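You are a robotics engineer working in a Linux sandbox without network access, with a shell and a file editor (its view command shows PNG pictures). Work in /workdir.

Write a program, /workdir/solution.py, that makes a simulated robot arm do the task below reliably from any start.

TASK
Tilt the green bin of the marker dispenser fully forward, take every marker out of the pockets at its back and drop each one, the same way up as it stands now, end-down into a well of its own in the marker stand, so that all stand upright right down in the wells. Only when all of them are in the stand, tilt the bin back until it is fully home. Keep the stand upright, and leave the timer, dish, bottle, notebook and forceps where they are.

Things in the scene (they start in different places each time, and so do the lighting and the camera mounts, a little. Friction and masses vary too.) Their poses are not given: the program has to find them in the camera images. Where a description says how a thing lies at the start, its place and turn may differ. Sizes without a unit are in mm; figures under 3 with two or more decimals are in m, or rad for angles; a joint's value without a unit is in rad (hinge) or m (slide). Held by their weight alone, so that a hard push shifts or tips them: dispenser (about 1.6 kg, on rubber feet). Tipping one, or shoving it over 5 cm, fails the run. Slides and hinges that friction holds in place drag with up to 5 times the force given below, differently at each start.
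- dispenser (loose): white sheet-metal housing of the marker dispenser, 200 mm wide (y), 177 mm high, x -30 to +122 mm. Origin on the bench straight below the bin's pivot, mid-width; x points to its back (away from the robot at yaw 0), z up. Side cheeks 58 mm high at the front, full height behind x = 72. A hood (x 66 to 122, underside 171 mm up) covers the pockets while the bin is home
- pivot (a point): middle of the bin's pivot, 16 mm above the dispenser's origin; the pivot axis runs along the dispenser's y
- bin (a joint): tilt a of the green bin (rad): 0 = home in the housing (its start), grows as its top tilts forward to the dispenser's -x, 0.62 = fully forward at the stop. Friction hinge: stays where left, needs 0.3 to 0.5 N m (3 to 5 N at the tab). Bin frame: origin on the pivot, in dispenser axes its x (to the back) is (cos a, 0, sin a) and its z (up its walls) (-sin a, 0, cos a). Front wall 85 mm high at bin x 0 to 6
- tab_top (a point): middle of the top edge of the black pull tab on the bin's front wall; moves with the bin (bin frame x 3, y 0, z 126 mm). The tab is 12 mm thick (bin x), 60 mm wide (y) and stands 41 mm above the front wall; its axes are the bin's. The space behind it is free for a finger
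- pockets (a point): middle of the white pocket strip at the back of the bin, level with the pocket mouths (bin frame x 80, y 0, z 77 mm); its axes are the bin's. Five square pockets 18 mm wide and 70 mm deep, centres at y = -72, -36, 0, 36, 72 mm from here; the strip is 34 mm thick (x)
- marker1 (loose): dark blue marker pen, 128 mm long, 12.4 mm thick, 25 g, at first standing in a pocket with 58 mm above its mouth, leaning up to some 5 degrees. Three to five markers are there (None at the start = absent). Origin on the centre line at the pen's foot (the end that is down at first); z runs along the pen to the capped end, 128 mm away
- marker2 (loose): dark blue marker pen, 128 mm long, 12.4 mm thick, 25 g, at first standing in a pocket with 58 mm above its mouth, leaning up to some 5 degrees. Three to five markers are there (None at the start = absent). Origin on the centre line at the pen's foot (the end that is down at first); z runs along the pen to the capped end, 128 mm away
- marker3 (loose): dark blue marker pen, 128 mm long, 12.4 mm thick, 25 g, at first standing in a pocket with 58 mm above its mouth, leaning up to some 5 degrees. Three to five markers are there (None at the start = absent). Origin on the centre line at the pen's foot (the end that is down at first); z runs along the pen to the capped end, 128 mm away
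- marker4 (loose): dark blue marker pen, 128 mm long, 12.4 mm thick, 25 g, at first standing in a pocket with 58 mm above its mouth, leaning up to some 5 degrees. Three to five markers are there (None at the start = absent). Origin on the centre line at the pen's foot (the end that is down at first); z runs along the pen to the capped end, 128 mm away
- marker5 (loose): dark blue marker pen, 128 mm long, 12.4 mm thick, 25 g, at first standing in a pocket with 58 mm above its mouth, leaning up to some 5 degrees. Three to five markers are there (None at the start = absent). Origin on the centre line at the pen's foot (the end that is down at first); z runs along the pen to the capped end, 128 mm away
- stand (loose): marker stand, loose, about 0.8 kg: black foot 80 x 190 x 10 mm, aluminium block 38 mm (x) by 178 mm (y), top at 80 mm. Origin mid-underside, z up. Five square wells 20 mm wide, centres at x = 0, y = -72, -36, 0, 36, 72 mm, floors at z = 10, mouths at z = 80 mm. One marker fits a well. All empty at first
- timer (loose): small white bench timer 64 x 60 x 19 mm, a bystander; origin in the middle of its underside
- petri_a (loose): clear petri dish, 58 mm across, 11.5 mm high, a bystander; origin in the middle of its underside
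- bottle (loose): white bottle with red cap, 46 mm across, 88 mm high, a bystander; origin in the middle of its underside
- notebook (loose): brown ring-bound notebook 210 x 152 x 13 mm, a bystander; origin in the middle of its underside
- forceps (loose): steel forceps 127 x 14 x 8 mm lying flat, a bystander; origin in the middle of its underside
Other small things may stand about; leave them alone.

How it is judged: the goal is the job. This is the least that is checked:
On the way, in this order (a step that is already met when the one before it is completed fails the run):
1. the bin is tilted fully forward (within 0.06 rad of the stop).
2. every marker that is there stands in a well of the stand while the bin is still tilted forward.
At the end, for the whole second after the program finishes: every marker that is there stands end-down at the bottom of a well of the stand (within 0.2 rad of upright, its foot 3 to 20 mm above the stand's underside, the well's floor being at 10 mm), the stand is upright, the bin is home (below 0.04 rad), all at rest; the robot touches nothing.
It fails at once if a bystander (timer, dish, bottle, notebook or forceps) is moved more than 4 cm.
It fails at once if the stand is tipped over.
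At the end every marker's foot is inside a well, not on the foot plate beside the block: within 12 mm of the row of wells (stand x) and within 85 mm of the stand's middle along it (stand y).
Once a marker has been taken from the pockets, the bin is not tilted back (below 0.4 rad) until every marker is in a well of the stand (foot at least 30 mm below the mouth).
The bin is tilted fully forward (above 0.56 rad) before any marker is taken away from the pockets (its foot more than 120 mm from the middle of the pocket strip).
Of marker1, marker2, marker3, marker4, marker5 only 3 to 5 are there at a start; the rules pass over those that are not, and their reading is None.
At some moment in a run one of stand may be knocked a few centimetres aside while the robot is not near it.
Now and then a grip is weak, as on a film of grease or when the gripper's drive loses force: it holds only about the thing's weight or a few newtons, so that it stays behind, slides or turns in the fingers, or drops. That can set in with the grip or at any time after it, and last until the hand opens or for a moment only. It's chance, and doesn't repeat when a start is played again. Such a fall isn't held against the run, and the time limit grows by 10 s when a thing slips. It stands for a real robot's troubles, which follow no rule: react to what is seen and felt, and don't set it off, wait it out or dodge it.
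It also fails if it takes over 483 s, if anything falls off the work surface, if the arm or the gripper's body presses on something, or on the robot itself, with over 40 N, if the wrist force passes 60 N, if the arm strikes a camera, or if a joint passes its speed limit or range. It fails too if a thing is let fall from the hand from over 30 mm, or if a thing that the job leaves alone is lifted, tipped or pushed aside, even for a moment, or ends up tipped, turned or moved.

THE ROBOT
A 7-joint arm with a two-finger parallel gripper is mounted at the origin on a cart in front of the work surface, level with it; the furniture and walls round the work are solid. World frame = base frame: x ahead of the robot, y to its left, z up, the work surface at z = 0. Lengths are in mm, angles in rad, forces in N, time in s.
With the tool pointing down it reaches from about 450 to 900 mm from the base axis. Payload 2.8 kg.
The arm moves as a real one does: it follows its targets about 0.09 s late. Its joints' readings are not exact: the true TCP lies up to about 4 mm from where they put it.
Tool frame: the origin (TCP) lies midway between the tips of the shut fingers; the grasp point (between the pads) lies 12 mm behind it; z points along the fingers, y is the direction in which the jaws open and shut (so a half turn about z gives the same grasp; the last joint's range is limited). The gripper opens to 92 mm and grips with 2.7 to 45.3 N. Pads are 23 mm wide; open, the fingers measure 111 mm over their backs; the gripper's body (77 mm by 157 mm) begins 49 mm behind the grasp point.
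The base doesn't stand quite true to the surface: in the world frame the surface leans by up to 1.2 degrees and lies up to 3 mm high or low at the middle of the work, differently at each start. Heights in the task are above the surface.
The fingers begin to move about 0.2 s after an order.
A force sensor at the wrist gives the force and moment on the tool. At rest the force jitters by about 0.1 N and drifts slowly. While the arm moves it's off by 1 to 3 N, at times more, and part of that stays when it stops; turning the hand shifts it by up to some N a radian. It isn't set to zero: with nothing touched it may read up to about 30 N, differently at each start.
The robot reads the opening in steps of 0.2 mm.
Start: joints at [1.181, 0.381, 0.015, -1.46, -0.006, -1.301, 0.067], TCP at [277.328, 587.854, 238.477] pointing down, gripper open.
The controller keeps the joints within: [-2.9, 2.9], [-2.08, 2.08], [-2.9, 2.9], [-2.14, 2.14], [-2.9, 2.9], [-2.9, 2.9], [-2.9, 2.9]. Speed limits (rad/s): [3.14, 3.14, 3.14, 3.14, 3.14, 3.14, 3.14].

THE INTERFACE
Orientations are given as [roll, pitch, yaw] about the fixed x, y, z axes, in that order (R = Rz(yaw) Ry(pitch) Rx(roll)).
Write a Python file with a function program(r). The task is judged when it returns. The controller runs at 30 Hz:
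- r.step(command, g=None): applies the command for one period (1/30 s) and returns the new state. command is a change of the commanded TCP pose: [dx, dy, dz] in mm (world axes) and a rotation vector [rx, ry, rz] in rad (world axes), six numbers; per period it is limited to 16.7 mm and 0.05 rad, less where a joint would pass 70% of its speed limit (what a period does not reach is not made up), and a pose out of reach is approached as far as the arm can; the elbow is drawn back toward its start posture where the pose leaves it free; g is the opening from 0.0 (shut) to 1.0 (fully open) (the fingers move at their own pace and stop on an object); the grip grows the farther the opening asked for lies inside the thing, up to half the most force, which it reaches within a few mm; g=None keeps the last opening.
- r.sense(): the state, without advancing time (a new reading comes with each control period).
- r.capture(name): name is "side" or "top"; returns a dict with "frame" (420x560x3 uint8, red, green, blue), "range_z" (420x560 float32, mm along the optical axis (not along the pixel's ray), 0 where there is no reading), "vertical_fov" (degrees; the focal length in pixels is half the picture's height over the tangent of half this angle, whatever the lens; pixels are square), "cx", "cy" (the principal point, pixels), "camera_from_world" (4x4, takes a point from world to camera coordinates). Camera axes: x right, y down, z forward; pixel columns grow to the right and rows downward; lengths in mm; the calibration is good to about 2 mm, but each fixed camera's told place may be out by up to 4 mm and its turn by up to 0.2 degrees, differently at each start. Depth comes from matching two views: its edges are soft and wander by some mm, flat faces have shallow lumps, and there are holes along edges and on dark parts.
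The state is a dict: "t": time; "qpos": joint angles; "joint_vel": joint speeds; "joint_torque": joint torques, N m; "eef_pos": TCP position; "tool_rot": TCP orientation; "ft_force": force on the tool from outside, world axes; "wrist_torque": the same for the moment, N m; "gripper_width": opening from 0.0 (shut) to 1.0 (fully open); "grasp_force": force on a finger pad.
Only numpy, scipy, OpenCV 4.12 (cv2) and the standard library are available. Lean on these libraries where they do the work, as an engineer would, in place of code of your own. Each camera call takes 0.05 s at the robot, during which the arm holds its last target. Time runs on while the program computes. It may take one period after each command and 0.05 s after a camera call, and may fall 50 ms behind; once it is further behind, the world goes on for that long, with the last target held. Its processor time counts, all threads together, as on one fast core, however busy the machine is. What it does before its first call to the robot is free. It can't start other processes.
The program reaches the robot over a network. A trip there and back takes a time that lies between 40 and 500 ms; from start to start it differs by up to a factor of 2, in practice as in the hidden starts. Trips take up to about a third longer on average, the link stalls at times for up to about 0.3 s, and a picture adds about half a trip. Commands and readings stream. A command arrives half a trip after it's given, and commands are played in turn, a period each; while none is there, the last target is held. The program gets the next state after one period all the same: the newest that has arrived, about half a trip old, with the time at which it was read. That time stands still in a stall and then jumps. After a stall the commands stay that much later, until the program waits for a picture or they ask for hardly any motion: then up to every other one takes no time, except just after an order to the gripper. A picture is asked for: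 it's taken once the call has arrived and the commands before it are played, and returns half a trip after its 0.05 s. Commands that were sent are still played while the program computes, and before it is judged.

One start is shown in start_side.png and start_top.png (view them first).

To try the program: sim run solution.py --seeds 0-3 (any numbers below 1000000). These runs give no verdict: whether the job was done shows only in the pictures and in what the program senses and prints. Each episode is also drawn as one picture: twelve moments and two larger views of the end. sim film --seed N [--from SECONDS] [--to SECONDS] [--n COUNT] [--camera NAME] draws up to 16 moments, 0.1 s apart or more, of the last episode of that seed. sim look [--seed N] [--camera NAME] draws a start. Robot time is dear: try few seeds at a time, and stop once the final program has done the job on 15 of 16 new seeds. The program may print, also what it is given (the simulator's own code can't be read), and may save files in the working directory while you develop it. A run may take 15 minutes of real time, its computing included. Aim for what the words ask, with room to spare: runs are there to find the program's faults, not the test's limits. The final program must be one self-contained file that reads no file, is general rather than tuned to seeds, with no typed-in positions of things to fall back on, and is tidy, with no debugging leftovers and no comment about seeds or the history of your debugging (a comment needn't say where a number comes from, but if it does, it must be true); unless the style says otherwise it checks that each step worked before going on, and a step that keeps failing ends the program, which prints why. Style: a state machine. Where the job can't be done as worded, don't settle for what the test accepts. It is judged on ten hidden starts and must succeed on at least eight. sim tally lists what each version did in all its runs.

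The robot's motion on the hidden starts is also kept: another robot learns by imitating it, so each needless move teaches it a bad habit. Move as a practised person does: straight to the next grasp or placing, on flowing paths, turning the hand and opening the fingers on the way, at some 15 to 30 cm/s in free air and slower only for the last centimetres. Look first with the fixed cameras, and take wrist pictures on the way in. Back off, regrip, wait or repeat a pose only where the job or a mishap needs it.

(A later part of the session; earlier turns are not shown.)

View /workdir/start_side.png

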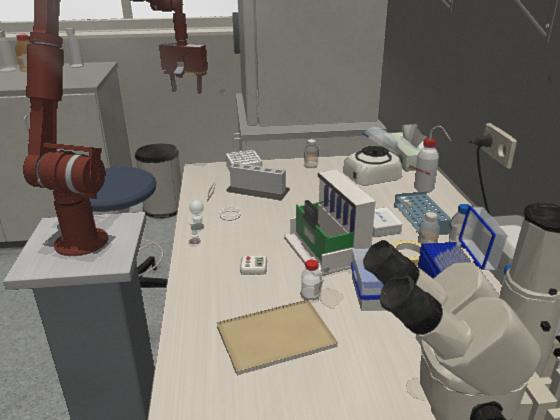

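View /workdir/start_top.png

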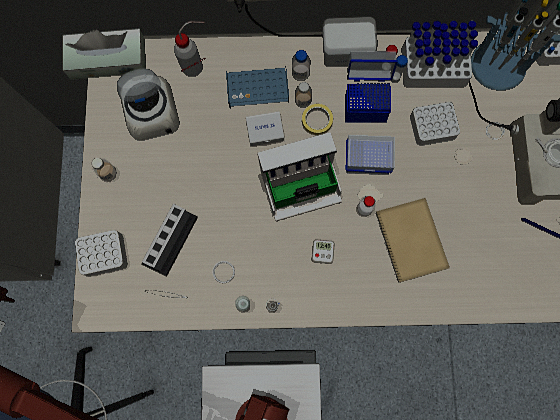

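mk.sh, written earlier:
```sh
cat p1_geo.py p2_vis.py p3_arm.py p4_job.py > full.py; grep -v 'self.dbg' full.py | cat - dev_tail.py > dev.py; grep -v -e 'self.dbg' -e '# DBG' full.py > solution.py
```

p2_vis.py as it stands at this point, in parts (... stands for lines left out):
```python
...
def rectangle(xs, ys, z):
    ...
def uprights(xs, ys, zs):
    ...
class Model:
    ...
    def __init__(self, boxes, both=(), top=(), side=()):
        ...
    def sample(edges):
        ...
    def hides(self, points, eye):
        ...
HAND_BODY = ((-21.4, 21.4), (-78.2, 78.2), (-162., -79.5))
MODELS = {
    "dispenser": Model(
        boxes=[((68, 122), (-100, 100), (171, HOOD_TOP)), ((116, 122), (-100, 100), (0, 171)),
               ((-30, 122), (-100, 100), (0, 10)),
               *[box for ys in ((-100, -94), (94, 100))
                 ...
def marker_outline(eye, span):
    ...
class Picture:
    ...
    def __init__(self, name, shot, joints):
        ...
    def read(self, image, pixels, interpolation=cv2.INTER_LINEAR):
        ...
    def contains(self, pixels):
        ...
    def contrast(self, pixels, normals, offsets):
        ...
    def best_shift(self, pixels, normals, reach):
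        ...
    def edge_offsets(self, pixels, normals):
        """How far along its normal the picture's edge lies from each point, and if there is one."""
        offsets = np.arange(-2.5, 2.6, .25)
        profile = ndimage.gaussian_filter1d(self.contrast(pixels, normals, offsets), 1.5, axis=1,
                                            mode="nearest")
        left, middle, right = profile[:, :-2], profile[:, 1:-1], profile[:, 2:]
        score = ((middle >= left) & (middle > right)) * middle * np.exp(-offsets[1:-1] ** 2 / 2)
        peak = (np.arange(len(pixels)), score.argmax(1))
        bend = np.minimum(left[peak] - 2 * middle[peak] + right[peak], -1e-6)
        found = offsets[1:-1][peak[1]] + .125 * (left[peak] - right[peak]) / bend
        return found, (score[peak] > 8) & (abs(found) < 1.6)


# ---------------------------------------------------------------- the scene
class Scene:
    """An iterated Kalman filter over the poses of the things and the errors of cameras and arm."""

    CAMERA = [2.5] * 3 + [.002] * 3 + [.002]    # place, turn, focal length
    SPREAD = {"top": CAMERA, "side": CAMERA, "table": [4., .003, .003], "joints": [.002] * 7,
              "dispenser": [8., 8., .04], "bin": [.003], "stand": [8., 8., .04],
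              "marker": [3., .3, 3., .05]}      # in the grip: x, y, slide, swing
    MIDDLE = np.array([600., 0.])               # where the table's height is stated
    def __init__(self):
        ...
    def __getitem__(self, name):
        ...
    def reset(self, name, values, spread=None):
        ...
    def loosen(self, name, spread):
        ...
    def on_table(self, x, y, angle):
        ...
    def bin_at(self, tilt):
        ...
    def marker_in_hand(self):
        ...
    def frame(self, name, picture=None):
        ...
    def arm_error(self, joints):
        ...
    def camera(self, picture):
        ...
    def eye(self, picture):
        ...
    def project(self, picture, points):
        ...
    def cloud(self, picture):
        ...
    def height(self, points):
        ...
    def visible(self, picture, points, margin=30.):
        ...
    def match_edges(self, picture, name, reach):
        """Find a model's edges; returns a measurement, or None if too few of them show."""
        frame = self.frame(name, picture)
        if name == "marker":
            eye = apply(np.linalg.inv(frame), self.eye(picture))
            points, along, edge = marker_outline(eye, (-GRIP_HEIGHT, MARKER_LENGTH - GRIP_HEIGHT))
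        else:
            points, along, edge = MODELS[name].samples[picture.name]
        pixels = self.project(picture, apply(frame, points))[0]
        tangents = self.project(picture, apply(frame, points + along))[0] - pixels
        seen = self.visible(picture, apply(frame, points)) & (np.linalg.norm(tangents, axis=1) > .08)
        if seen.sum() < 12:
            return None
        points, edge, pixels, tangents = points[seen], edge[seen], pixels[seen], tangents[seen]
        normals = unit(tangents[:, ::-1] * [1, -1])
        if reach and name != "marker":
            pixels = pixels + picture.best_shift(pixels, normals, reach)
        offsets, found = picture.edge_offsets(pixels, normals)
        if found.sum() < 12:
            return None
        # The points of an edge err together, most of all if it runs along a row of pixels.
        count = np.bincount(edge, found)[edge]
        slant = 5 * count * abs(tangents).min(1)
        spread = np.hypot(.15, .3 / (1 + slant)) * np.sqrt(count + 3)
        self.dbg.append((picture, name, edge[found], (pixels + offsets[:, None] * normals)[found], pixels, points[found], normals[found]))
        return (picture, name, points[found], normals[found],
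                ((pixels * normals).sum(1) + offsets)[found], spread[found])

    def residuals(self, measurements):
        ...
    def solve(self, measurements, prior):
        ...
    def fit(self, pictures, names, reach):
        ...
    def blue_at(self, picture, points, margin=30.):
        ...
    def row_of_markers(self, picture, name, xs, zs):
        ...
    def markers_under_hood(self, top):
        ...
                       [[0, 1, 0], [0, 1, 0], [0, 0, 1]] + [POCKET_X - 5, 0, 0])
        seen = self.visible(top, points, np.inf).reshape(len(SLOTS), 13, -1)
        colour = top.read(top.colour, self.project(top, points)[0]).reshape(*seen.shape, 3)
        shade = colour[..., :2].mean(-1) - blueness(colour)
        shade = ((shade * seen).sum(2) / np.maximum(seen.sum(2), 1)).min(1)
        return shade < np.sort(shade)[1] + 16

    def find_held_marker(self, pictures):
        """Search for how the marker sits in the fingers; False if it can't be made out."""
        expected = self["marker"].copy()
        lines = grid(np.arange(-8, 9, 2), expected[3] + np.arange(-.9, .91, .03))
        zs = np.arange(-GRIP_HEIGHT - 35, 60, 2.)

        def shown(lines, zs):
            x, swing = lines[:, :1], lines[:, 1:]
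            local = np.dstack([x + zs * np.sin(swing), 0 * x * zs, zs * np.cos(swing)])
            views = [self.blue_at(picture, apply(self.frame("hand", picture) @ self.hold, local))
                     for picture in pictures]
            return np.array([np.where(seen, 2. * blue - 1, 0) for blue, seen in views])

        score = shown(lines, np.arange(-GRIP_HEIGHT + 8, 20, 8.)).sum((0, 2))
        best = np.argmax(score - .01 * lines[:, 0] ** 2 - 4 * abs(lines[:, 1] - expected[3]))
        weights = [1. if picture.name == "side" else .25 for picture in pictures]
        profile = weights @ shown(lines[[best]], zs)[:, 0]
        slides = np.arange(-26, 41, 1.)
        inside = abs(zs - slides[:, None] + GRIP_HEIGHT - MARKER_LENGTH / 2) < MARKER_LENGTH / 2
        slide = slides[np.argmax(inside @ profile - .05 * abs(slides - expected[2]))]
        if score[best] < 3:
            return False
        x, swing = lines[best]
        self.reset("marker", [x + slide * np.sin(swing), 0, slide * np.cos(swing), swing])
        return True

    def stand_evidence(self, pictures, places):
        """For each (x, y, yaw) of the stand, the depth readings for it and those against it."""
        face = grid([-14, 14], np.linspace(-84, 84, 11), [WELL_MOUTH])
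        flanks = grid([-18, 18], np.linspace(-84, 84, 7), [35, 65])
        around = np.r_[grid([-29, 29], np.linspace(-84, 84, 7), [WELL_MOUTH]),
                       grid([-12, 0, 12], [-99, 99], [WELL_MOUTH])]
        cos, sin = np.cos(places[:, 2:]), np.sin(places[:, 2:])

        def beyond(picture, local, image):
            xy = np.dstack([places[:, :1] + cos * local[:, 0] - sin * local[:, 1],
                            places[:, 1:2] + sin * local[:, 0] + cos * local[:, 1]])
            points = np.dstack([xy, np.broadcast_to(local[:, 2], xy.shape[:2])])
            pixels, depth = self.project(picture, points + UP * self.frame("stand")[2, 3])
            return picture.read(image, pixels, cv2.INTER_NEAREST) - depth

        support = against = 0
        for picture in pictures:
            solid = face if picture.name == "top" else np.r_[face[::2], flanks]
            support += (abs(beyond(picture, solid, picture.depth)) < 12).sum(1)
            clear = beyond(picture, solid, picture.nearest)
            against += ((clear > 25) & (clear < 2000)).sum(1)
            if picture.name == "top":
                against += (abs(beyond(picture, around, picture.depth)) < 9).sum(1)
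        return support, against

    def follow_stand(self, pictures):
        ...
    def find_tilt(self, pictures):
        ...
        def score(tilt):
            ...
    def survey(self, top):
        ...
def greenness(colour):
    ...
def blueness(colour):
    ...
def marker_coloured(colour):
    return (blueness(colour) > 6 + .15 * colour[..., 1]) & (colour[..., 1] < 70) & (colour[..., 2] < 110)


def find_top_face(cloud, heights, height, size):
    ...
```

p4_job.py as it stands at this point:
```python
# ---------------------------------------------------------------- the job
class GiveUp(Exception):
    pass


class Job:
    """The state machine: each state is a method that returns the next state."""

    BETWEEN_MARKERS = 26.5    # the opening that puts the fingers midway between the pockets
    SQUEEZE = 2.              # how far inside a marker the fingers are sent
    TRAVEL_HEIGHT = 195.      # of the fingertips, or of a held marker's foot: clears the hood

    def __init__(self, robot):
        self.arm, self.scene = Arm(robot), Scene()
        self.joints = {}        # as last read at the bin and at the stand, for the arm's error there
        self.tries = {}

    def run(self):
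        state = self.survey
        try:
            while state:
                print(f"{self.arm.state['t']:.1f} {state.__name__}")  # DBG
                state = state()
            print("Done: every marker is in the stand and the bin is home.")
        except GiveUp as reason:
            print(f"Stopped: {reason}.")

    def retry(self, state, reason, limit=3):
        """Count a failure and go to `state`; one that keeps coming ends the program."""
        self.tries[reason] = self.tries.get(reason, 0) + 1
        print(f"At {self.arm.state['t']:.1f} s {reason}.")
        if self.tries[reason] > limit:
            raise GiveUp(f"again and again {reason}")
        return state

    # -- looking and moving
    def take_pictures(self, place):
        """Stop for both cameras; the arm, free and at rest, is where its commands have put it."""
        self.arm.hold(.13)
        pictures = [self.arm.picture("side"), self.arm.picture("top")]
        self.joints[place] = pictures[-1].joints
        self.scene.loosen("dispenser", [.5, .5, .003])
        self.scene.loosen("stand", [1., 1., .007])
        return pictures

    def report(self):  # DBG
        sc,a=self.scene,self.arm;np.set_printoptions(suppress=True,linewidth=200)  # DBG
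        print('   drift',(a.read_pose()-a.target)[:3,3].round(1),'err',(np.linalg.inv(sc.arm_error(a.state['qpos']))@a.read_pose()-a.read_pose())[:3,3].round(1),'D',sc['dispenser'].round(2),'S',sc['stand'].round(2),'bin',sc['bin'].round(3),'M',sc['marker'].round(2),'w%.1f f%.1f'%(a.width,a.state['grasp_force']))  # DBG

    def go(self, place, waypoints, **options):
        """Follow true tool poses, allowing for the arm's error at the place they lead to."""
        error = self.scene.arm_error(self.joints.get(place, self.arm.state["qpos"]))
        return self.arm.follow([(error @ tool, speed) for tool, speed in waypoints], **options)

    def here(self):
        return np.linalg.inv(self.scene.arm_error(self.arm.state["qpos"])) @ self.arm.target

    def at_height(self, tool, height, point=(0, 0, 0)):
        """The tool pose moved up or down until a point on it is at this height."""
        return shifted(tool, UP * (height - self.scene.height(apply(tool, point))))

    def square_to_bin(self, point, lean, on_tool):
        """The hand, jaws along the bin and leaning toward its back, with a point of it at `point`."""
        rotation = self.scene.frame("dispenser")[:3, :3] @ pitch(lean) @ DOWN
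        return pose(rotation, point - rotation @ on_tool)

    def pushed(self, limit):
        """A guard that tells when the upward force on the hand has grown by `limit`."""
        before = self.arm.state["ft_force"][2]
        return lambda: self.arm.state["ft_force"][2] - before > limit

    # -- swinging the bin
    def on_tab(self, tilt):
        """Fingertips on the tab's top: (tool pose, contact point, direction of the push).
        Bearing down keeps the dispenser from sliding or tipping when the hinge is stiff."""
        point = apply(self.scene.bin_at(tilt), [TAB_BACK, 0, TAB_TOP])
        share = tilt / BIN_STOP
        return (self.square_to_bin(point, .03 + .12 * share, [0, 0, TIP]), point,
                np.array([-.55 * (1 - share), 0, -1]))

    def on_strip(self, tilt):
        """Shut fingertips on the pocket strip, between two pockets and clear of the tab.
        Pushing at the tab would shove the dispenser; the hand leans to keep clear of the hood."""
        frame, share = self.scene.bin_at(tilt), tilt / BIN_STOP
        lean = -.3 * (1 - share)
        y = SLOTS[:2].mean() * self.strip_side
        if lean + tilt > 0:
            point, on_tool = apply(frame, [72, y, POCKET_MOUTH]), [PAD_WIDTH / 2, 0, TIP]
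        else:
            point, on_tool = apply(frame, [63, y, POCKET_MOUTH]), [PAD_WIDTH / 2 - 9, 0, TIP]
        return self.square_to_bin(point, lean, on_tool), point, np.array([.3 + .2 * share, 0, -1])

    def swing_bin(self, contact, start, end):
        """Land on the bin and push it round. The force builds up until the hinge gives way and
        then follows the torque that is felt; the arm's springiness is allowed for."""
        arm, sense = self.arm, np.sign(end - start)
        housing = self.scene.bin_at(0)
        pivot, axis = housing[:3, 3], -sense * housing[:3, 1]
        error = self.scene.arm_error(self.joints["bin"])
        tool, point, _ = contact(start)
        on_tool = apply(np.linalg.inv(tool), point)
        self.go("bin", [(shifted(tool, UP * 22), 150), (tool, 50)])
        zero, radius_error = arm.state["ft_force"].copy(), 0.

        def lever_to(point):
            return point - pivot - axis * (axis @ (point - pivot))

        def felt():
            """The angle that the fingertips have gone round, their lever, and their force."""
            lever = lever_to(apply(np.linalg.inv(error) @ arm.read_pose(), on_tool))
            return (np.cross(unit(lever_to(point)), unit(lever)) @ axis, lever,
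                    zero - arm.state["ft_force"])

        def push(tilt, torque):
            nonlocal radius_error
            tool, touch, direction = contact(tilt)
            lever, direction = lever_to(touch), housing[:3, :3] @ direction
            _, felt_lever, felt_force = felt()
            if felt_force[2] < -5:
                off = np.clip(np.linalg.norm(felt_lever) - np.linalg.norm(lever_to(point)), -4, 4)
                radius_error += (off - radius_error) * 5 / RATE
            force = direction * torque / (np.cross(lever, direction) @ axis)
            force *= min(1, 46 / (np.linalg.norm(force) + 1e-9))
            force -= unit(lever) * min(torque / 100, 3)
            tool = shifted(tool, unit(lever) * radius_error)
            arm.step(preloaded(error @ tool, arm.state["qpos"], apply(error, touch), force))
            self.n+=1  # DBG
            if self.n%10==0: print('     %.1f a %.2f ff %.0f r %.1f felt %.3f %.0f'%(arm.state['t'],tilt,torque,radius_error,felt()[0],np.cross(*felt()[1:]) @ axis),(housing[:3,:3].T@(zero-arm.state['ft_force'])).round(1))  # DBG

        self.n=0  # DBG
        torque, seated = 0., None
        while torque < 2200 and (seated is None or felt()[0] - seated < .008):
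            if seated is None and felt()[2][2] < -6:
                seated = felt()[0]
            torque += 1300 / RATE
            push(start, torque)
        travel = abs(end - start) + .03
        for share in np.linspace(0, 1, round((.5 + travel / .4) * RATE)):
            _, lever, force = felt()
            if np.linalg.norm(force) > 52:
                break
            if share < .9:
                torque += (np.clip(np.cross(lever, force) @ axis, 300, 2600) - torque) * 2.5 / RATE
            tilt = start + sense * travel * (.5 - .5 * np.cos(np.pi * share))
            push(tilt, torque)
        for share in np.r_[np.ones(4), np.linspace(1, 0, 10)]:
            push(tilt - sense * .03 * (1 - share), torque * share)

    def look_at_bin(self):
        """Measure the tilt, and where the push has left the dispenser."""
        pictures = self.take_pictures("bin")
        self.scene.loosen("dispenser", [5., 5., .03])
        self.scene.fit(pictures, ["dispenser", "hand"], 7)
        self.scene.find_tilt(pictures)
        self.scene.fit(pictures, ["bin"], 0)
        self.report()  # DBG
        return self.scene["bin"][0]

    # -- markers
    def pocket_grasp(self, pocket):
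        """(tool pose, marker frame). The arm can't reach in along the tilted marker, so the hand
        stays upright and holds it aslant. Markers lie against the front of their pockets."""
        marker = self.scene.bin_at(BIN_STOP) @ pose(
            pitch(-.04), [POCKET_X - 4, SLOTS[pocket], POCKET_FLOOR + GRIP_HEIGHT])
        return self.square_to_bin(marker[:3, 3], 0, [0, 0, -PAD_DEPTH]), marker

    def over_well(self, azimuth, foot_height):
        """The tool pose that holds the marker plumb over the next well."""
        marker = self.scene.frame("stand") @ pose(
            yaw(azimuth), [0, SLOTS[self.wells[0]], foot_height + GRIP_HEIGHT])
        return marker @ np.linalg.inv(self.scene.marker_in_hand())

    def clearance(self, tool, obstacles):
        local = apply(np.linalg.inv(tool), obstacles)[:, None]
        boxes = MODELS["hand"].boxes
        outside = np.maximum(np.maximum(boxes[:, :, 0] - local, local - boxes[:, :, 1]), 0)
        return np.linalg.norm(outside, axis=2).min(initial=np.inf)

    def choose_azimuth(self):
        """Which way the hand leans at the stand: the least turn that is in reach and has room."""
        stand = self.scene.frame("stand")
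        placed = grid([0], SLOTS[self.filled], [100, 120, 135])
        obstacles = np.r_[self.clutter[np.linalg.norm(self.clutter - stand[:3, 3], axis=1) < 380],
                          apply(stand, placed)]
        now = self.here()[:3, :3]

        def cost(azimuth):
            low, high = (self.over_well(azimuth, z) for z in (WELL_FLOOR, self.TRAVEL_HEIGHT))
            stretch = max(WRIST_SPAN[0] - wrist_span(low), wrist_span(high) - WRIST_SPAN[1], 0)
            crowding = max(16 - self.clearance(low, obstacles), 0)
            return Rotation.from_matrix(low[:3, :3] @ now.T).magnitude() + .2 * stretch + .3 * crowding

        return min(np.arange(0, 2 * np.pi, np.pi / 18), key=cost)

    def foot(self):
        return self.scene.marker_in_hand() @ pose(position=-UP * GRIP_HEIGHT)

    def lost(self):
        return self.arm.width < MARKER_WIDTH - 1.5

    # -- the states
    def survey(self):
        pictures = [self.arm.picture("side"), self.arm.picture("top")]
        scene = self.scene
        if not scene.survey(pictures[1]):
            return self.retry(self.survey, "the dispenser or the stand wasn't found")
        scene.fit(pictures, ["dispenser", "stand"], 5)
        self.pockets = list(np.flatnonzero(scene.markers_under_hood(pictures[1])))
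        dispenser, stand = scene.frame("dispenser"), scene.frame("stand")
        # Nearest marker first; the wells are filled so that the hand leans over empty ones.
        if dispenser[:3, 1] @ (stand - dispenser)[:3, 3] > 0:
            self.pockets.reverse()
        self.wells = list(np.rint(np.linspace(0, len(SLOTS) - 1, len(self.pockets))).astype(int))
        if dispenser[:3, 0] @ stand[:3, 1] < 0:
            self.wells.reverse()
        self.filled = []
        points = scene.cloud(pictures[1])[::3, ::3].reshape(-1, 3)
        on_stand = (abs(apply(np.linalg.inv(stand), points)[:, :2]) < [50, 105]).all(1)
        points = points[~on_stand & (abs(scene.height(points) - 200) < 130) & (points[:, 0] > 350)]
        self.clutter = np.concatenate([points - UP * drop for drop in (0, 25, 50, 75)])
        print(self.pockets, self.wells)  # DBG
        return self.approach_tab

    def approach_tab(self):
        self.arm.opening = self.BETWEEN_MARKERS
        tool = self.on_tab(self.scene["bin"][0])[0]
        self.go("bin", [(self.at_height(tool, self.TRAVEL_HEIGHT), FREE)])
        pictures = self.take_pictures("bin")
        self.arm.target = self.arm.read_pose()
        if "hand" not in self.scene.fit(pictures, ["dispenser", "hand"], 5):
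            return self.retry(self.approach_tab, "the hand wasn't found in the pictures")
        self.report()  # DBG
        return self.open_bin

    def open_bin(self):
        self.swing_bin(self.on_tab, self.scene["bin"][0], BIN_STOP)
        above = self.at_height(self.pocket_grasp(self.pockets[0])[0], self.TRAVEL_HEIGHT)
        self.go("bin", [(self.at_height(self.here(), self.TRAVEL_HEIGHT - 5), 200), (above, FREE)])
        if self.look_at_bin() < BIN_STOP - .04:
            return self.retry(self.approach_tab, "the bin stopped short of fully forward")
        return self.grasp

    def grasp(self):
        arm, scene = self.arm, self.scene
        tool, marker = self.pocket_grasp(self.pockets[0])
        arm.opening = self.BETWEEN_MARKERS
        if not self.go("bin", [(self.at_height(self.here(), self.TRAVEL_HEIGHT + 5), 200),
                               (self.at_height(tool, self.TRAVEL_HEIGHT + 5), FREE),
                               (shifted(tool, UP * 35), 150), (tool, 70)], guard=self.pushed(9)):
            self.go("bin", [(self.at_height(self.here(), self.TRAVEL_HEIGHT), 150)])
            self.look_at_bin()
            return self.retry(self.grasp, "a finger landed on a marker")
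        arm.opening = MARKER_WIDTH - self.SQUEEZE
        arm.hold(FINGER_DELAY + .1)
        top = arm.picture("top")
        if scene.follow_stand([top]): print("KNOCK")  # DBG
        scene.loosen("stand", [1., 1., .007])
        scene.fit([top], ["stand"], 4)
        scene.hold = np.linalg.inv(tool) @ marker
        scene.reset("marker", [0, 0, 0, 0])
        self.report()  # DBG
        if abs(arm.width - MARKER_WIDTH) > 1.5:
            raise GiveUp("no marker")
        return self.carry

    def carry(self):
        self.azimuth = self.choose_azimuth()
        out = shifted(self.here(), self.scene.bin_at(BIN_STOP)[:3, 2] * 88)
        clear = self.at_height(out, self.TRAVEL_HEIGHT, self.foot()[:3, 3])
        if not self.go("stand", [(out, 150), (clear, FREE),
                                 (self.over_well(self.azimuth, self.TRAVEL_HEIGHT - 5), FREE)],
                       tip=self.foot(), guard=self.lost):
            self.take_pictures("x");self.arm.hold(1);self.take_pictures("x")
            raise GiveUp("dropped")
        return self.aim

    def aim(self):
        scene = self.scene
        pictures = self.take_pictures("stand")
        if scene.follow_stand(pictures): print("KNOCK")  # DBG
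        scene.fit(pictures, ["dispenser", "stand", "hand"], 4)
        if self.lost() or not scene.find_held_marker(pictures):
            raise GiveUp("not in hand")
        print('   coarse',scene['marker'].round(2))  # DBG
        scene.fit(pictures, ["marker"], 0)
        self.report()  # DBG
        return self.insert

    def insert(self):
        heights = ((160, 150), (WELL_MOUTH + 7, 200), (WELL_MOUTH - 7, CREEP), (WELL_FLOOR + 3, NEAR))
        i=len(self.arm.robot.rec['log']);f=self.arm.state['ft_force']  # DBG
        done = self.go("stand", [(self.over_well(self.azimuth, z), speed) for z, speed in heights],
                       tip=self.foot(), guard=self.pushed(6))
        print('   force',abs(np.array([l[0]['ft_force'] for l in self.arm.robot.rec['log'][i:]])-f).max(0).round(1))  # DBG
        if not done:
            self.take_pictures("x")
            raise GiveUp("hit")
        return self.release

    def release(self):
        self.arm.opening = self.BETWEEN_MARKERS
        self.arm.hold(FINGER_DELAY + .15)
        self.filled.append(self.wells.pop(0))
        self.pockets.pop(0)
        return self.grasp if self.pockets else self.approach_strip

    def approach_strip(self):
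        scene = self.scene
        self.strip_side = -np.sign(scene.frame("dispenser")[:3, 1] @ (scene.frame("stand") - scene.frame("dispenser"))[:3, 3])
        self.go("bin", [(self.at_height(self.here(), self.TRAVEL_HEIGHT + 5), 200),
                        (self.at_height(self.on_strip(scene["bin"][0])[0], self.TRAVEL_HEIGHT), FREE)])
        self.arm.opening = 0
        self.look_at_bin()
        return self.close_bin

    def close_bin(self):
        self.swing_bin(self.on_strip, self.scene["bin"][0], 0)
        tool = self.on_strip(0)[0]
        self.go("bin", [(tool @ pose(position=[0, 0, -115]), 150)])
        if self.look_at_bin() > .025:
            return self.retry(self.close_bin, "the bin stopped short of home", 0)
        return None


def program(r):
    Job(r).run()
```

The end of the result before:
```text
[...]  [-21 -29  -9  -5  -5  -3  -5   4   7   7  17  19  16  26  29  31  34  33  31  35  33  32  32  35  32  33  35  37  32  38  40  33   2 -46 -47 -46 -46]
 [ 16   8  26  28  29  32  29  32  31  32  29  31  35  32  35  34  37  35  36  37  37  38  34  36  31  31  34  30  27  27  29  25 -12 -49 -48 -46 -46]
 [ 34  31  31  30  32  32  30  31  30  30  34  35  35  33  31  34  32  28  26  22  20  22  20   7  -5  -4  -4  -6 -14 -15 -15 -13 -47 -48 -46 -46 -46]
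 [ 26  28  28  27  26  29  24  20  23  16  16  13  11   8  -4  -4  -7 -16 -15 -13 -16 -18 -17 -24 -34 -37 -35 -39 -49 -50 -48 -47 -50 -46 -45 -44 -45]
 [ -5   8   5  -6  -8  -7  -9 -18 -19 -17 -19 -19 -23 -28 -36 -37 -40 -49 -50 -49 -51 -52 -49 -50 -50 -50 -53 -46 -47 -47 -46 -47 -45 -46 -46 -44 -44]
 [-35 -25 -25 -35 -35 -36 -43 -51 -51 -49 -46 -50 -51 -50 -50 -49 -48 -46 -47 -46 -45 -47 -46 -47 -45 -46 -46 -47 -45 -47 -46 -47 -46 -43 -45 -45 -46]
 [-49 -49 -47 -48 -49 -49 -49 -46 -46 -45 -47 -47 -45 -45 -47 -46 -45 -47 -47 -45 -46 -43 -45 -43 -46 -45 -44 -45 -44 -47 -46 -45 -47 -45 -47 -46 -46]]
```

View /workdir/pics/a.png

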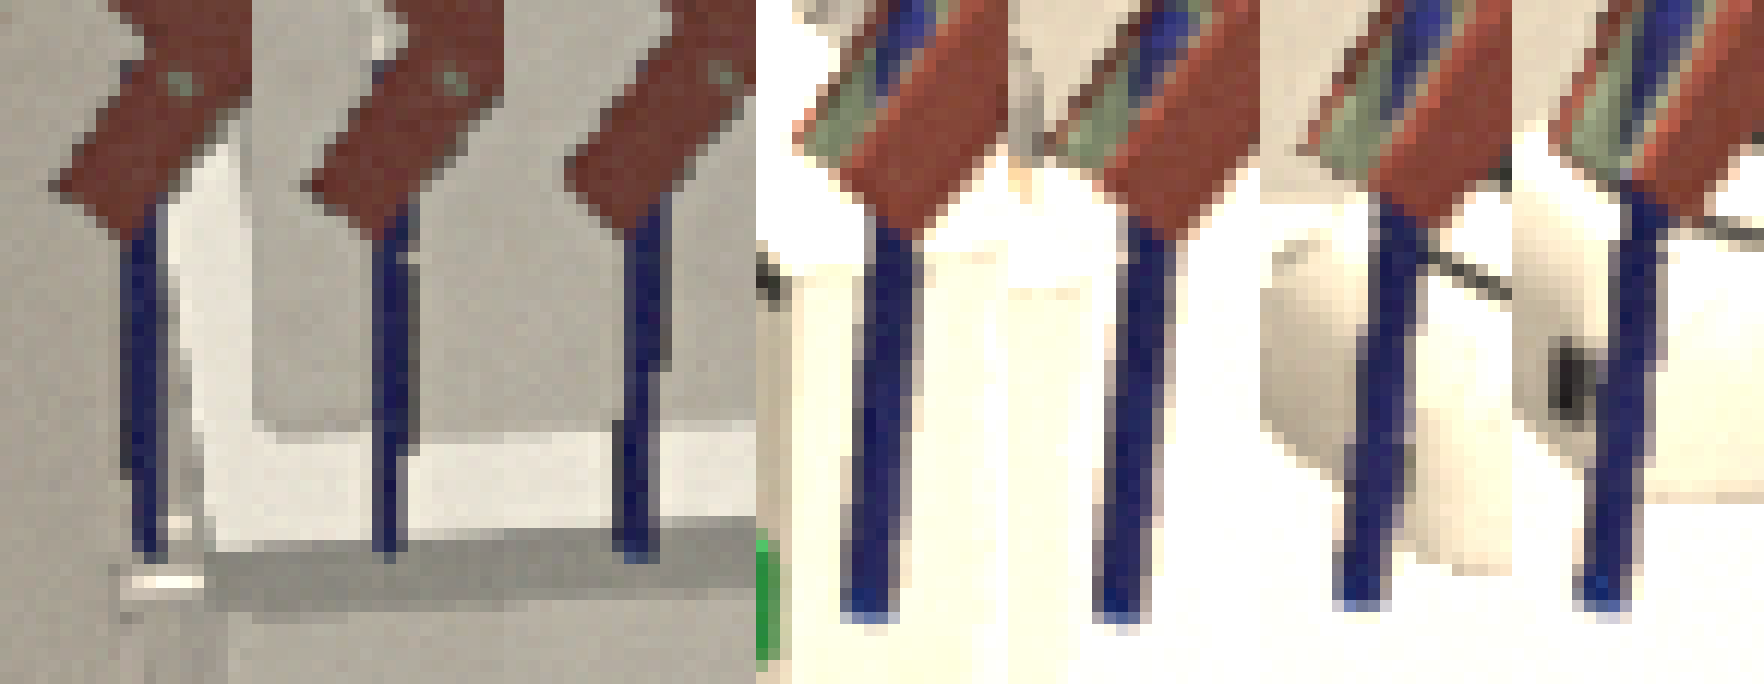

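```bash
cd /workdir; python3 - <<'E'
s=open('p2_vis.py').read()
a=s.index("    def find_held_marker");b=s.index("    def stand_evidence")
s=s[:a]+'''    def find_held_marker(self, pictures):
        """Measure how the marker sits in the fingers, however it may have turned or slid."""
        def shown(lines, zs):
            """+1 for blue, -1 for not blue, 0 for hidden, along lines (x, swing) of the grip."""
            x, swing = lines[:, :1], lines[:, 1:]
            local = np.dstack([x + zs * np.sin(swing), 0 * x * zs, zs * np.cos(swing)])
            views = [self.blue_at(picture, apply(self.frame("hand", picture) @ self.hold, local))
                     for picture in pictures]
            return sum(np.where(seen, 2. * blue - 1, 0) * (1 if picture.name == "side" else .4)
                       for picture, (blue, seen) in zip(pictures, views))

        lines = grid(np.arange(-10, 11, 2), np.arange(-1.2, 1.21, .03))
        score = shown(lines, np.arange(-GRIP_HEIGHT + 12, 20, 8.)).sum(1)
        if score.max() < 3:
            return False
        usual = (abs(lines) < [3, .05]).all(1)
        x, swing = (0, 0) if score[usual].max() > score.max() - 2.5 else \\
            lines[score > score.max() - .5].mean(0)
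        self.reset("marker", [x, 0, 0, swing])
        self.fit(pictures, ["marker"], 2)
        x, y, z, swing = self["marker"]
        x -= z * np.tan(swing)
        zs, slides = np.arange(-GRIP_HEIGHT - 40, 70, 1.), np.arange(-30, 41, 1.)
        inside = abs(zs - slides[:, None] + GRIP_HEIGHT - MARKER_LENGTH / 2) < MARKER_LENGTH / 2
        profile = shown(np.array([[x, swing]]), zs)[0] + .3 * 0
        slide = slides[np.argmax(inside @ profile - .3 * abs(slides))]
        self["marker"][:] = x + slide * np.sin(swing), y, slide * np.cos(swing), swing
        return True

'''.replace(" + .3 * 0","")+s[b:]
s=s.replace('if reach and name != "marker":','if reach:')
s=s.replace("(blueness(colour) > 6 + .15 * colour[..., 1]) & (colour[..., 1] < 70) & (colour[..., 2] < 110)","(blueness(colour) > 3 + .1 * colour[..., 1]) & (colour[..., 1] < 80) & (colour[..., 2] < 130)")
s=s.replace('"marker": [3., .3, 3., .05]','"marker": [2., .3, .5, .04]')
open('p2_vis.py','w').write(s)
s=open('p4_job.py').read()
s=s.replace("pose(\n            pitch(-.04), [POCKET_X - 4, SLOTS[pocket], POCKET_FLOOR + GRIP_HEIGHT])","pose(\n            position=[POCKET_X - 2.8, SLOTS[pocket], POCKET_FLOOR + GRIP_HEIGHT])")
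s=s.replace('''    def pushed(self, limit):
        """A guard that tells when the upward force on the hand has grown by `limit`."""
        before = self.arm.state["ft_force"][2]
        return lambda: self.arm.state["ft_force"][2] - before > limit
''','''    def pushed(self, tool, limit):
        """A guard that tells when, near this pose, the hand feels an upward force."""
        def guard():
            state = self.arm.state
            near = np.linalg.norm((state["eef_pos"] - tool[:3, 3])[:2]) < 30
            return near and state["ft_force"][2] - self.free_force[2] > limit
        return guard
''').replace("self.pushed(9)","self.pushed(tool, 8)").replace("self.pushed(6)","self.pushed(self.here(), 6)")
s=s.replace("        self.joints[place] = pictures[-1].joints\n","        self.joints[place] = pictures[-1].joints\n        self.free_force = self.arm.state[\"ft_force\"].copy()\n")
s=s.replace('''        print('   coarse',scene['marker'].round(2))  # DBG
        scene.fit(pictures, ["marker"], 0)
''','')
s=s.replace("self.n%10==0","self.n%30==0")
s=s.replace('''            raise GiveUp("not in hand")''','''            self.arm.hold(1);self.take_pictures("x")
            raise GiveUp("not in hand")''').replace('guard=self.pushed(self.here(), 6))','guard=lambda g=self.pushed(self.here(), 6):g() or self.lost())')
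open('p4_job.py','w').write(s)
E
sh mk.sh; sim run dev.py --seeds 2-7 | grep -v -e grasp$ -e carry -e release -e aim$ -e insert$ -e 'M \[0. 0. 0. 0.\] w11.8 f22.6' | cut -c1-170
```

```text
seed 2: ran (54.08 s, 1.0 s of it while the program computed)
  peaks (forces smoothed over 0.04 s; joint_speed as a share of its limit): {'wrist_N': 43.04, 'joint_speed': 0.24}
  printed:
    0.0 survey
    [np.int64(4), np.int64(3), np.int64(0)] [np.int64(0), np.int64(2), np.int64(4)]
    0.9 approach_tab
       drift [0. 0. 0.] err [1.3 0.2 1.1] D [ 497.92 -145.75   -0.27] S [502.95 146.48  -1.54] bin [0.] M [0. 0. 0. 0.] w26.5 f0.0
    5.6 open_bin
         7.7 a 0.00 ff 1300 r -0.1 felt 0.001 565 [ -5.9  -1.  -20. ]
         8.6 a 0.07 ff 1462 r -0.7 felt 0.039 1259 [-11.3  -0.7 -39.7]
         9.6 a 0.50 ff 1324 r -0.9 felt 0.269 1273 [ -5.2  -0.5 -25.3]
         10.6 a 0.63 ff 570 r -1.1 felt 0.586 1527 [  2.3  -0.8 -26.9]
       drift [ 0.2 -0.   0.1] err [1.4 0.2 1.5] D [ 498.02 -145.36   -0.27] S [502.75 146.27  -1.54] bin [0.608] M [0. 0. 0. 0.] w26.5 f0.0
       drift [0.3 0.1 0. ] err [1.5 0.3 1.5] D [ 498.02 -145.35   -0.27] S [502.84 146.28  -1.54] bin [0.608] M [0. 0. 0. 0.] w12.0 f22.6
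       drift [ 0.2 -0.1  0.1] err [ 1.  -1.5  0.7] D [ 496.97 -147.69   -0.27] S [501.53 143.54  -1.54] bin [0.607] M [-0.62 -0.    1.   -0.03] w12.0 f22.6
       force [0.7 0.9 1.7]
       drift [ 0.2  0.2 -0. ] err [ 0.6 -1.8  1.1] D [ 496.98 -147.7    -0.27] S [501.59 143.6   -1.54] bin [0.607] M [0. 0. 0. 0.] w12.0 f22.6
       drift [0.2 0.1 0.1] err [ 0.9 -1.8  0.3] D [ 496.94 -147.88   -0.27] S [501.28 143.17  -1.54] bin [0.606] M [-0.61 -0.    0.   -0.03] w12.0 f22.6
       force [0.8 0.8 1.5]
       drift [ 0.2  0.2 -0.2] err [-0.1 -2.1  0.8] D [ 496.94 -147.89   -0.27] S [501.5  143.08  -1.54] bin [0.606] M [0. 0. 0. 0.] w12.0 f22.6
       drift [-0.   0.9  0.2] err [ 1.  -2.1 -0. ] D [ 497.14 -148.12   -0.27] S [501.76 142.82  -1.54] bin [0.605] M [ 0.34  0.    0.   -0.03] w12.0 f22.6
       force [0.8 1.2 1.2]
    41.9 approach_strip
       drift [0.2 0.3 0.2] err [ 0.6 -2.1  0.7] D [ 497.23 -147.43   -0.27] S [501.79 142.95  -1.54] bin [0.601] M [ 0.32  0.   -0.   -0.03] w0.5 f0.0
    45.0 close_bin
         47.3 a 0.60 ff 1300 r 1.3 felt 0.003 912 [  6.   -0.1 -16.8]
         48.3 a 0.42 ff 1003 r 1.1 felt 0.057 954 [  5.   -0.4 -19.8]
         49.3 a 0.00 ff 970 r 2.2 felt 0.433 975 [  1.1  -0.7 -14.3]
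       drift [ 0.2 -0.   0.2] err [ 0.6 -2.1  0.8] D [ 497.09 -147.87   -0.27] S [501.75 142.88  -1.54] bin [-0.005] M [ 0.37  0.    0.   -0.03] w0.5 f0.0
    Done: every marker is in the stand and the bin is home.
    saved data/r1839.pkl
seed 3: ran (59.21 s, 1.28 s of it while the program computed)
  peaks (forces smoothed over 0.04 s; joint_speed as a share of its limit): {'wrist_N': 38.27, 'joint_speed': 0.39}
  printed:
    0.0 survey
    [np.int64(0), np.int64(2), np.int64(3), np.int64(4)] [np.int64(0), np.int64(1), np.int64(3), np.int64(4)]
    0.7 approach_tab
       drift [0. 0. 0.] err [ 0.1 -0.4 -0.3] D [491.19 152.93   0.16] S [623.61 -62.24  -0.73] bin [0.] M [0. 0. 0. 0.] w26.5 f0.0
    4.0 open_bin
         6.1 a 0.00 ff 1300 r -0.5 felt 0.003 647 [ -6.5  -1.4 -19.7]
         7.1 a 0.11 ff 1253 r -1.1 felt 0.039 1094 [ -9.7  -1.5 -30. ]
         8.1 a 0.55 ff 1155 r -1.3 felt 0.348 1170 [ -3.1  -1.3 -22.8]
         9.1 a 0.62 ff 0 r -1.3 felt 0.589 1374 [  1.7  -1.5 -23.4]
       drift [ 0.1 -0.7  0.3] err [-0.1 -0.1 -0.5] D [491.08 153.35   0.16] S [623.59 -61.9   -0.73] bin [0.607] M [0. 0. 0. 0.] w26.5 f0.0
       drift [-0.   0.1  0. ] err [-0.2 -0.1 -0.5] D [491.07 153.29   0.16] S [623.56 -61.87  -0.73] bin [0.606] M [0. 0. 0. 0.] w12.0 f22.6
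       drift [0.1 0.4 0.4] err [-0.1  0.4 -0.2] D [491.08 154.01   0.16] S [623.32 -61.25  -0.73] bin [0.608] M [-0.75  0.01  0.   -0.02] w12.0 f22.6
       force [0.9 1.2 1.4]
       drift [-0.3 -0.1 -0.1] err [-0.4  0.2 -0.3] D [491.08 153.97   0.16] S [623.27 -61.27  -0.73] bin [0.607] M [0. 0. 0. 0.] w12.0 f22.6
       drift [0.1 0.3 0.3] err [-0.1  0.6 -0.1] D [490.92 153.91   0.16] S [623.27 -61.14  -0.73] bin [0.607] M [-0.65  0.02  0.   -0.02] w12.0 f22.6
       force [1.4 0.8 1.1]
       drift [-0.2 -0.1  0. ] err [-0.5  0.3 -0.3] D [490.92 153.91   0.16] S [623.12 -61.09  -0.73] bin [0.607] M [0. 0. 0. 0.] w12.0 f22.6
       drift [0.  0.2 0.3] err [ 0.   0.7 -0.5] D [491.13 153.91   0.16] S [623.47 -60.98  -0.73] bin [0.607] M [-0.22  0.03  0.   -0.02] w12.0 f22.6
       force [0.7 1.2 1.1]
       drift [-0.5 -0.3 -0.2] err [-0.4  0.3 -0.5] D [491.13 153.89   0.16] S [623.42 -60.99  -0.73] bin [0.607] M [0. 0. 0. 0.] w12.0 f22.6
    KNOCK
       drift [0.1 0.5 0.4] err [ 0.1  0.8 -0.8] D [491.16 154.07   0.16] S [574.39 -63.    -0.72] bin [0.607] M [-0.43  0.13  0.   -0.03] w12.0 f22.6
       force [1.3 1.2 1.2]
    47.8 approach_strip
       drift [ 0.2 -0.7  0.5] err [-0.1  0.2 -0.9] D [491.29 153.79   0.16] S [574.55 -62.95  -0.72] bin [0.603] M [-0.41  0.15  0.   -0.03] w0.5 f0.0
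    50.3 close_bin
         52.6 a 0.60 ff 1300 r 1.4 felt 0.002 892 [  6.    0.1 -16.2]
         53.6 a 0.45 ff 1024 r 1.2 felt 0.054 920 [  5.    0.8 -18.3]
         54.6 a 0.02 ff 929 r 2.1 felt 0.428 968 [  2.1   0.6 -13. ]
       drift [ 0.  -0.2  0.5] err [ 0.1  0.3 -1.1] D [491.64 153.99   0.16] S [574.76 -63.03  -0.72] bin [0.002] M [-0.39  0.16  0.   -0.03] w0.5 f0.0
    Done: every marker is in the stand and the bin is home.
    saved data/r1843.pkl
seed 4: ran (62.74 s, 1.23 s of it while the program computed)
  peaks (forces smoothed over 0.04 s; joint_speed as a share of its limit): {'wrist_N': 43.73, 'joint_speed': 0.23}
  printed:
    0.0 survey
    [np.int64(3), np.int64(2), np.int64(1), np.int64(0)] [np.int64(0), np.int64(1), np.int64(3), np.int64(4)]
    0.8 approach_tab
       drift [0. 0. 0.] err [ 0.   0.  -0.3] D [571.38  19.05  -0.41] S [568.63 322.73  -0.64] bin [0.] M [0. 0. 0. 0.] w26.5 f0.0
    4.8 open_bin
         6.8 a 0.00 ff 1300 r 0.6 felt 0.001 427 [ -4.9  -1.6 -21.6]
         7.8 a 0.05 ff 1508 r 0.0 felt 0.035 1216 [-11.1  -2.4 -40.4]
         8.8 a 0.47 ff 1283 r -0.1 felt 0.266 1276 [ -5.4  -2.  -24.5]
         9.8 a 0.64 ff 840 r -0.5 felt 0.585 1670 [  0.9   0.5 -26.7]
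       drift [ 0.1 -0.3  0.2] err [0.3 0.1 0. ] D [571.48  19.48  -0.41] S [568.62 322.71  -0.64] bin [0.606] M [0. 0. 0. 0.] w26.5 f0.0
       drift [ 0.1 -0.1  0.1] err [ 0.3  0.1 -0. ] D [571.48  19.48  -0.41] S [568.69 322.71  -0.64] bin [0.606] M [0. 0. 0. 0.] w12.0 f22.6
       drift [ 0.2 -0.5  0.2] err [ 0.1 -0.9 -0. ] D [570.8   17.97  -0.41] S [567.43 321.01  -0.63] bin [0.605] M [-0.27 -0.    0.   -0.04] w12.0 f22.6
       force [1.  1.3 1.6]
       drift [ 0.1 -0.4  0.2] err [-0.2 -0.9  0.1] D [570.8   17.96  -0.41] S [567.7  321.04  -0.63] bin [0.605] M [0. 0. 0. 0.] w12.0 f22.6
       drift [ 1.1 -2.2  0.2] err [ 0.  -1.   0.5] D [570.73  17.94  -0.41] S [567.21 321.    -0.63] bin [0.605] M [-1.97 -0.04  0.    0.  ] w11.8 f22.6
       force [1.2 1.1 1.3]
       drift [ 0.2 -0.4  0.2] err [-0.3 -0.8  0.4] D [570.74  17.95  -0.41] S [567.47 321.17  -0.63] bin [0.605] M [0. 0. 0. 0.] w12.0 f22.6
       drift [ 0.  -0.1  0.2] err [ 0.2 -1.1  0.9] D [570.71  18.07  -0.41] S [567.41 321.35  -0.63] bin [0.606] M [-0.68 -0.02 -1.   -0.04] w12.0 f22.6
       force [1.  0.8 1.1]
       drift [ 0.2 -0.3  0.2] err [-0.2 -0.6  0.7] D [570.71  18.06  -0.41] S [567.42 321.26  -0.63] bin [0.606] M [0. 0. 0. 0.] w12.0 f22.6
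       drift [-0.7  0.9  0.2] err [ 0.3 -1.2  1.3] D [570.79  18.16  -0.41] S [567.36 321.54  -0.63] bin [0.606] M [-0.45 -0.04  2.   -0.04] w12.0 f22.6
       force [1.1 1.1 1.1]
    50.6 approach_strip
       drift [0.1 0.4 0.5] err [-0.1 -0.7  1.1] D [570.66  18.43  -0.41] S [567.24 321.56  -0.63] bin [0.605] M [-0.45 -0.04  2.   -0.04] w0.5 f0.0
    53.8 close_bin
         56.0 a 0.61 ff 1300 r 1.8 felt 0.002 793 [  4.9   0.3 -17.4]
         57.0 a 0.46 ff 1051 r 1.5 felt 0.048 976 [  5.2   1.  -20.9]
         58.0 a 0.03 ff 962 r 2.6 felt 0.427 1042 [  1.5   0.3 -15.1]
       drift [ 0.  -0.3  0.1] err [ 0.2 -0.7  1.1] D [570.79  17.97  -0.41] S [567.48 321.46  -0.63] bin [-0.005] M [-0.5  -0.04  2.   -0.04] w0.5 f0.0
    Done: every marker is in the stand and the bin is home.
    saved data/r1844.pkl
seed 5: ran (29.47 s, 0.73 s of it while the program computed)
  peaks (forces smoothed over 0.04 s; joint_speed as a share of its limit): {'wrist_N': 45.71, 'joint_speed': 0.39}
  printed:
    0.0 survey
    [np.int64(0), np.int64(1), np.int64(2), np.int64(3), np.int64(4)] [np.int64(4), np.int64(3), np.int64(2), np.int64(1), np.int64(0)]
    0.7 approach_tab
       drift [0. 0. 0.] err [-0.2 -0.  -0.4] D [595.65 136.96  -0.11] S [638.97 -78.52   1.47] bin [0.] M [0. 0. 0. 0.] w26.5 f0.0
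    4.3 open_bin
         6.4 a 0.00 ff 1300 r 0.2 felt 0.001 540 [ -5.8  -1.3 -22.3]
         7.4 a 0.06 ff 1442 r -0.4 felt 0.034 1183 [-10.7  -3.3 -34.6]
         8.4 a 0.49 ff 1277 r -0.4 felt 0.294 1239 [ -4.5  -1.5 -24.1]
         9.4 a 0.64 ff 700 r -0.6 felt 0.586 1632 [  1.1   0.  -26.4]
       drift [0.1 0.1 0.5] err [ 0.   0.6 -0.1] D [596.04 137.68  -0.11] S [639.16 -77.64   1.47] bin [0.6] M [0. 0. 0. 0.] w26.5 f0.0
       drift [0.1 0.1 0.2] err [ 0.   0.6 -0.1] D [596.04 137.7   -0.11] S [639.19 -77.67   1.47] bin [0.6] M [0. 0. 0. 0.] w12.0 f22.6
       drift [ 0.1 -0.1  0.5] err [ 0.3  0.6 -0.1] D [596.13 137.87  -0.11] S [639.45 -77.52   1.47] bin [0.6] M [-0.58  0.11  0.   -0.03] w12.0 f22.6
       force [1.3 0.8 1.7]
       drift [-0.2 -0.1  0.3] err [ 0.1  0.9 -0.1] D [596.14 137.91  -0.11] S [639.33 -77.55   1.47] bin [0.6] M [0. 0. 0. 0.] w12.0 f22.6
    KNOCK
       drift [0.2 0.2 0.5] err [ 0.4  0.5 -1. ] D [596.36 137.56  -0.11] S [662.45 -86.49   1.47] bin [0.601] M [ 0.09  0.07 -2.   -0.02] w12.0 f22.6
       force [1.3 0.7 6.4]
    Stopped: hit.
    saved data/r1842.pkl
seed 6: ran (56.53 s, 1.18 s of it while the program computed)
  peaks (forces smoothed over 0.04 s; joint_speed as a share of its limit): {'wrist_N': 36.36, 'joint_speed': 0.34}
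  printed:
    0.0 survey
    [np.int64(4), np.int64(2), np.int64(0)] [np.int64(0), np.int64(2), np.int64(4)]
    0.9 approach_tab
       drift [0. 0. 0.] err [ 0.5 -0.1  0.9] D [580.65 -91.54  -0.06] S [641.16 182.88  -0.56] bin [0.] M [0. 0. 0. 0.] w26.5 f0.0
    6.0 open_bin
         8.1 a 0.00 ff 1300 r -0.1 felt 0.002 361 [ -4.2   0.2 -18.6]
         9.1 a 0.16 ff 648 r -0.8 felt 0.049 225 [ -2.5  -0.9 -29.7]
         10.1 a 0.59 ff 598 r -0.7 felt 0.378 585 [  0.5   0.  -16.5]
       drift [-0.   0.2  0. ] err [ 0.6 -0.2  0.9] D [580.6  -92.2   -0.06] S [641.13 182.64  -0.56] bin [0.606] M [0. 0. 0. 0.] w26.5 f0.0
    KNOCK
       drift [-0.  -0.4  0.1] err [ 0.7 -0.3  0.9] D [580.55 -92.26  -0.06] S [640.3  225.48  -0.56] bin [0.606] M [0. 0. 0. 0.] w12.0 f22.6
       drift [-0.  -0.1  0. ] err [ 0.1 -1.2  0.5] D [579.76 -92.92  -0.06] S [639.04 223.75  -0.56] bin [0.606] M [ 0.03  0.    0.   -0.03] w12.0 f22.6
       force [0.8 0.9 2.2]
       drift [0.3 1.8 0.1] err [-0.3 -1.3  0.6] D [579.76 -92.93  -0.06] S [639.13 223.97  -0.56] bin [0.606] M [0. 0. 0. 0.] w12.0 f22.6
       drift [ 0.  -0.1  0. ] err [ 0.2 -1.   0.2] D [579.97 -92.7   -0.06] S [639.17 224.01  -0.56] bin [0.606] M [-0.41  0.    1.   -0.02] w12.0 f22.6
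       force [0.7 1.6 1.3]
       drift [ 0.1  0.  -0.1] err [-0.5 -1.4  0.4] D [579.98 -92.71  -0.06] S [639.33 223.97  -0.56] bin [0.606] M [0. 0. 0. 0.] w12.0 f22.6
       drift [ 0.  -0.2  0. ] err [ 0.3 -0.9  0.2] D [580.07 -92.65  -0.06] S [639.32 223.74  -0.56] bin [0.606] M [ 0.45  0.08 -1.   -0.03] w12.0 f22.6
       force [1.2 1.  1.2]
    43.9 approach_strip
       drift [0.  0.6 0.1] err [ 0.1 -1.5  0.7] D [580.03 -93.25  -0.06] S [639.45 223.87  -0.56] bin [0.607] M [ 0.39  0.09 -1.   -0.03] w0.5 f0.0
    47.6 close_bin
         49.9 a 0.59 ff 626 r 1.5 felt 0.031 241 [  0.1  -0.5 -12.3]
         50.9 a 0.19 ff 324 r 1.5 felt 0.195 231 [-1.1 -0.1 -9.7]
         51.9 a -0.03 ff 305 r 3.3 felt 0.544 197 [-3.  -0.5 -6.1]
       drift [-0.  -0.1  0.2] err [ 0.7 -1.7  1. ] D [580.73 -92.63  -0.06] S [639.92 223.68  -0.56] bin [-0.004] M [ 0.32  0.08 -1.   -0.03] w0.5 f0.0
    Done: every marker is in the stand and the bin is home.
    saved data/r1875.pkl
seed 7: ran (55.99 s, 1.09 s of it while the program computed)
  peaks (forces smoothed over 0.04 s; joint_speed as a share of its limit): {'wrist_N': 47.61, 'joint_speed': 0.28}
  printed:
    0.0 survey
    [np.int64(0), np.int64(2), np.int64(4)] [np.int64(0), np.int64(2), np.int64(4)]
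    1.0 approach_tab
       drift [0. 0. 0.] err [0.2 1.  0.5] D [515.49 215.51  -0.01] S [ 505.08 -109.73   -0.33] bin [0.] M [0. 0. 0. 0.] w26.5 f0.0
    4.7 open_bin
         6.8 a 0.00 ff 1300 r 0.8 felt 0.003 58 [ -2.   -0.7 -22.8]
         7.8 a 0.03 ff 1707 r 0.4 felt 0.026 1269 [-11.9  -4.  -41. ]
         8.8 a 0.43 ff 1359 r 0.3 felt 0.166 1349 [ -8.1  -2.6 -26.9]
         9.8 a 0.65 ff 1333 r 0.0 felt 0.583 1036 [  7.   -1.4 -27. ]
       drift [-0. -0.  0.] err [0.5 0.8 0.6] D [515.88 215.68  -0.02] S [ 505.36 -109.26   -0.33] bin [0.61] M [0. 0. 0. 0.] w26.5 f0.0
    KNOCK
    KNOCK
       drift [-0.1 -0.1  0.1] err [ 1.2 -0.5  0.6] D [516.69 215.31  -0.01] S [453.61 -92.8   -0.33] bin [0.609] M [-0.15  0.    0.   -0.01] w11.8 f22.6
       force [0.9 1.6 1. ]
       drift [-0.  0.  0.] err [ 1.4 -0.4  0.6] D [516.9  215.5   -0.01] S [453.79 -92.57  -0.33] bin [0.609] M [ 1.2  -0.    1.   -0.01] w11.8 f22.6
       force [0.9 1.  1.3]
       drift [-0.1 -0.   0. ] err [ 1.3 -0.4  0.5] D [516.8  215.44  -0.01] S [453.81 -92.54  -0.33] bin [0.609] M [ 0.9  -0.    1.   -0.01] w11.8 f22.6
       force [1.2 0.8 1.2]
    43.2 approach_strip
       drift [-0.1  0.   0.1] err [1.7 0.3 1. ] D [516.99 215.08  -0.02] S [453.82 -92.49  -0.33] bin [0.61] M [ 0.9  -0.    1.   -0.01] w0.5 f0.0
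    46.4 close_bin
         48.7 a 0.61 ff 1300 r 1.8 felt -0.001 475 [  2.3  -0.6 -15.4]
         49.7 a 0.55 ff 1303 r 1.5 felt 0.030 940 [  4.7  -0.6 -24.3]
         50.7 a 0.12 ff 993 r 1.8 felt 0.255 944 [  2.7  -0.5 -16.1]
         51.7 a -0.01 ff 434 r 3.9 felt 0.561 2014 [  6.   -0.3 -20.6]
       drift [-0.1  0.   0.1] err [1.8 0.7 1.3] D [517.17 215.4   -0.02] S [454.03 -92.57  -0.33] bin [0.008] M [ 0.91 -0.    1.   -0.01] w0.5 f0.0
    Done: every marker is in the stand and the bin is home.
    saved data/r1883.pkl
seed 2 drawn, picture: /workdir/pics/film_23_2.png
seed 3 drawn, picture: /workdir/pics/film_23_3.png
seed 4 drawn, picture: /workdir/pics/film_23_4.png
seed 5 drawn, picture: /workdir/pics/film_23_5.png
seed 6 drawn, picture: /workdir/pics/film_23_6.png
seed 7 drawn, picture: /workdir/pics/film_23_7.png
6 run
```

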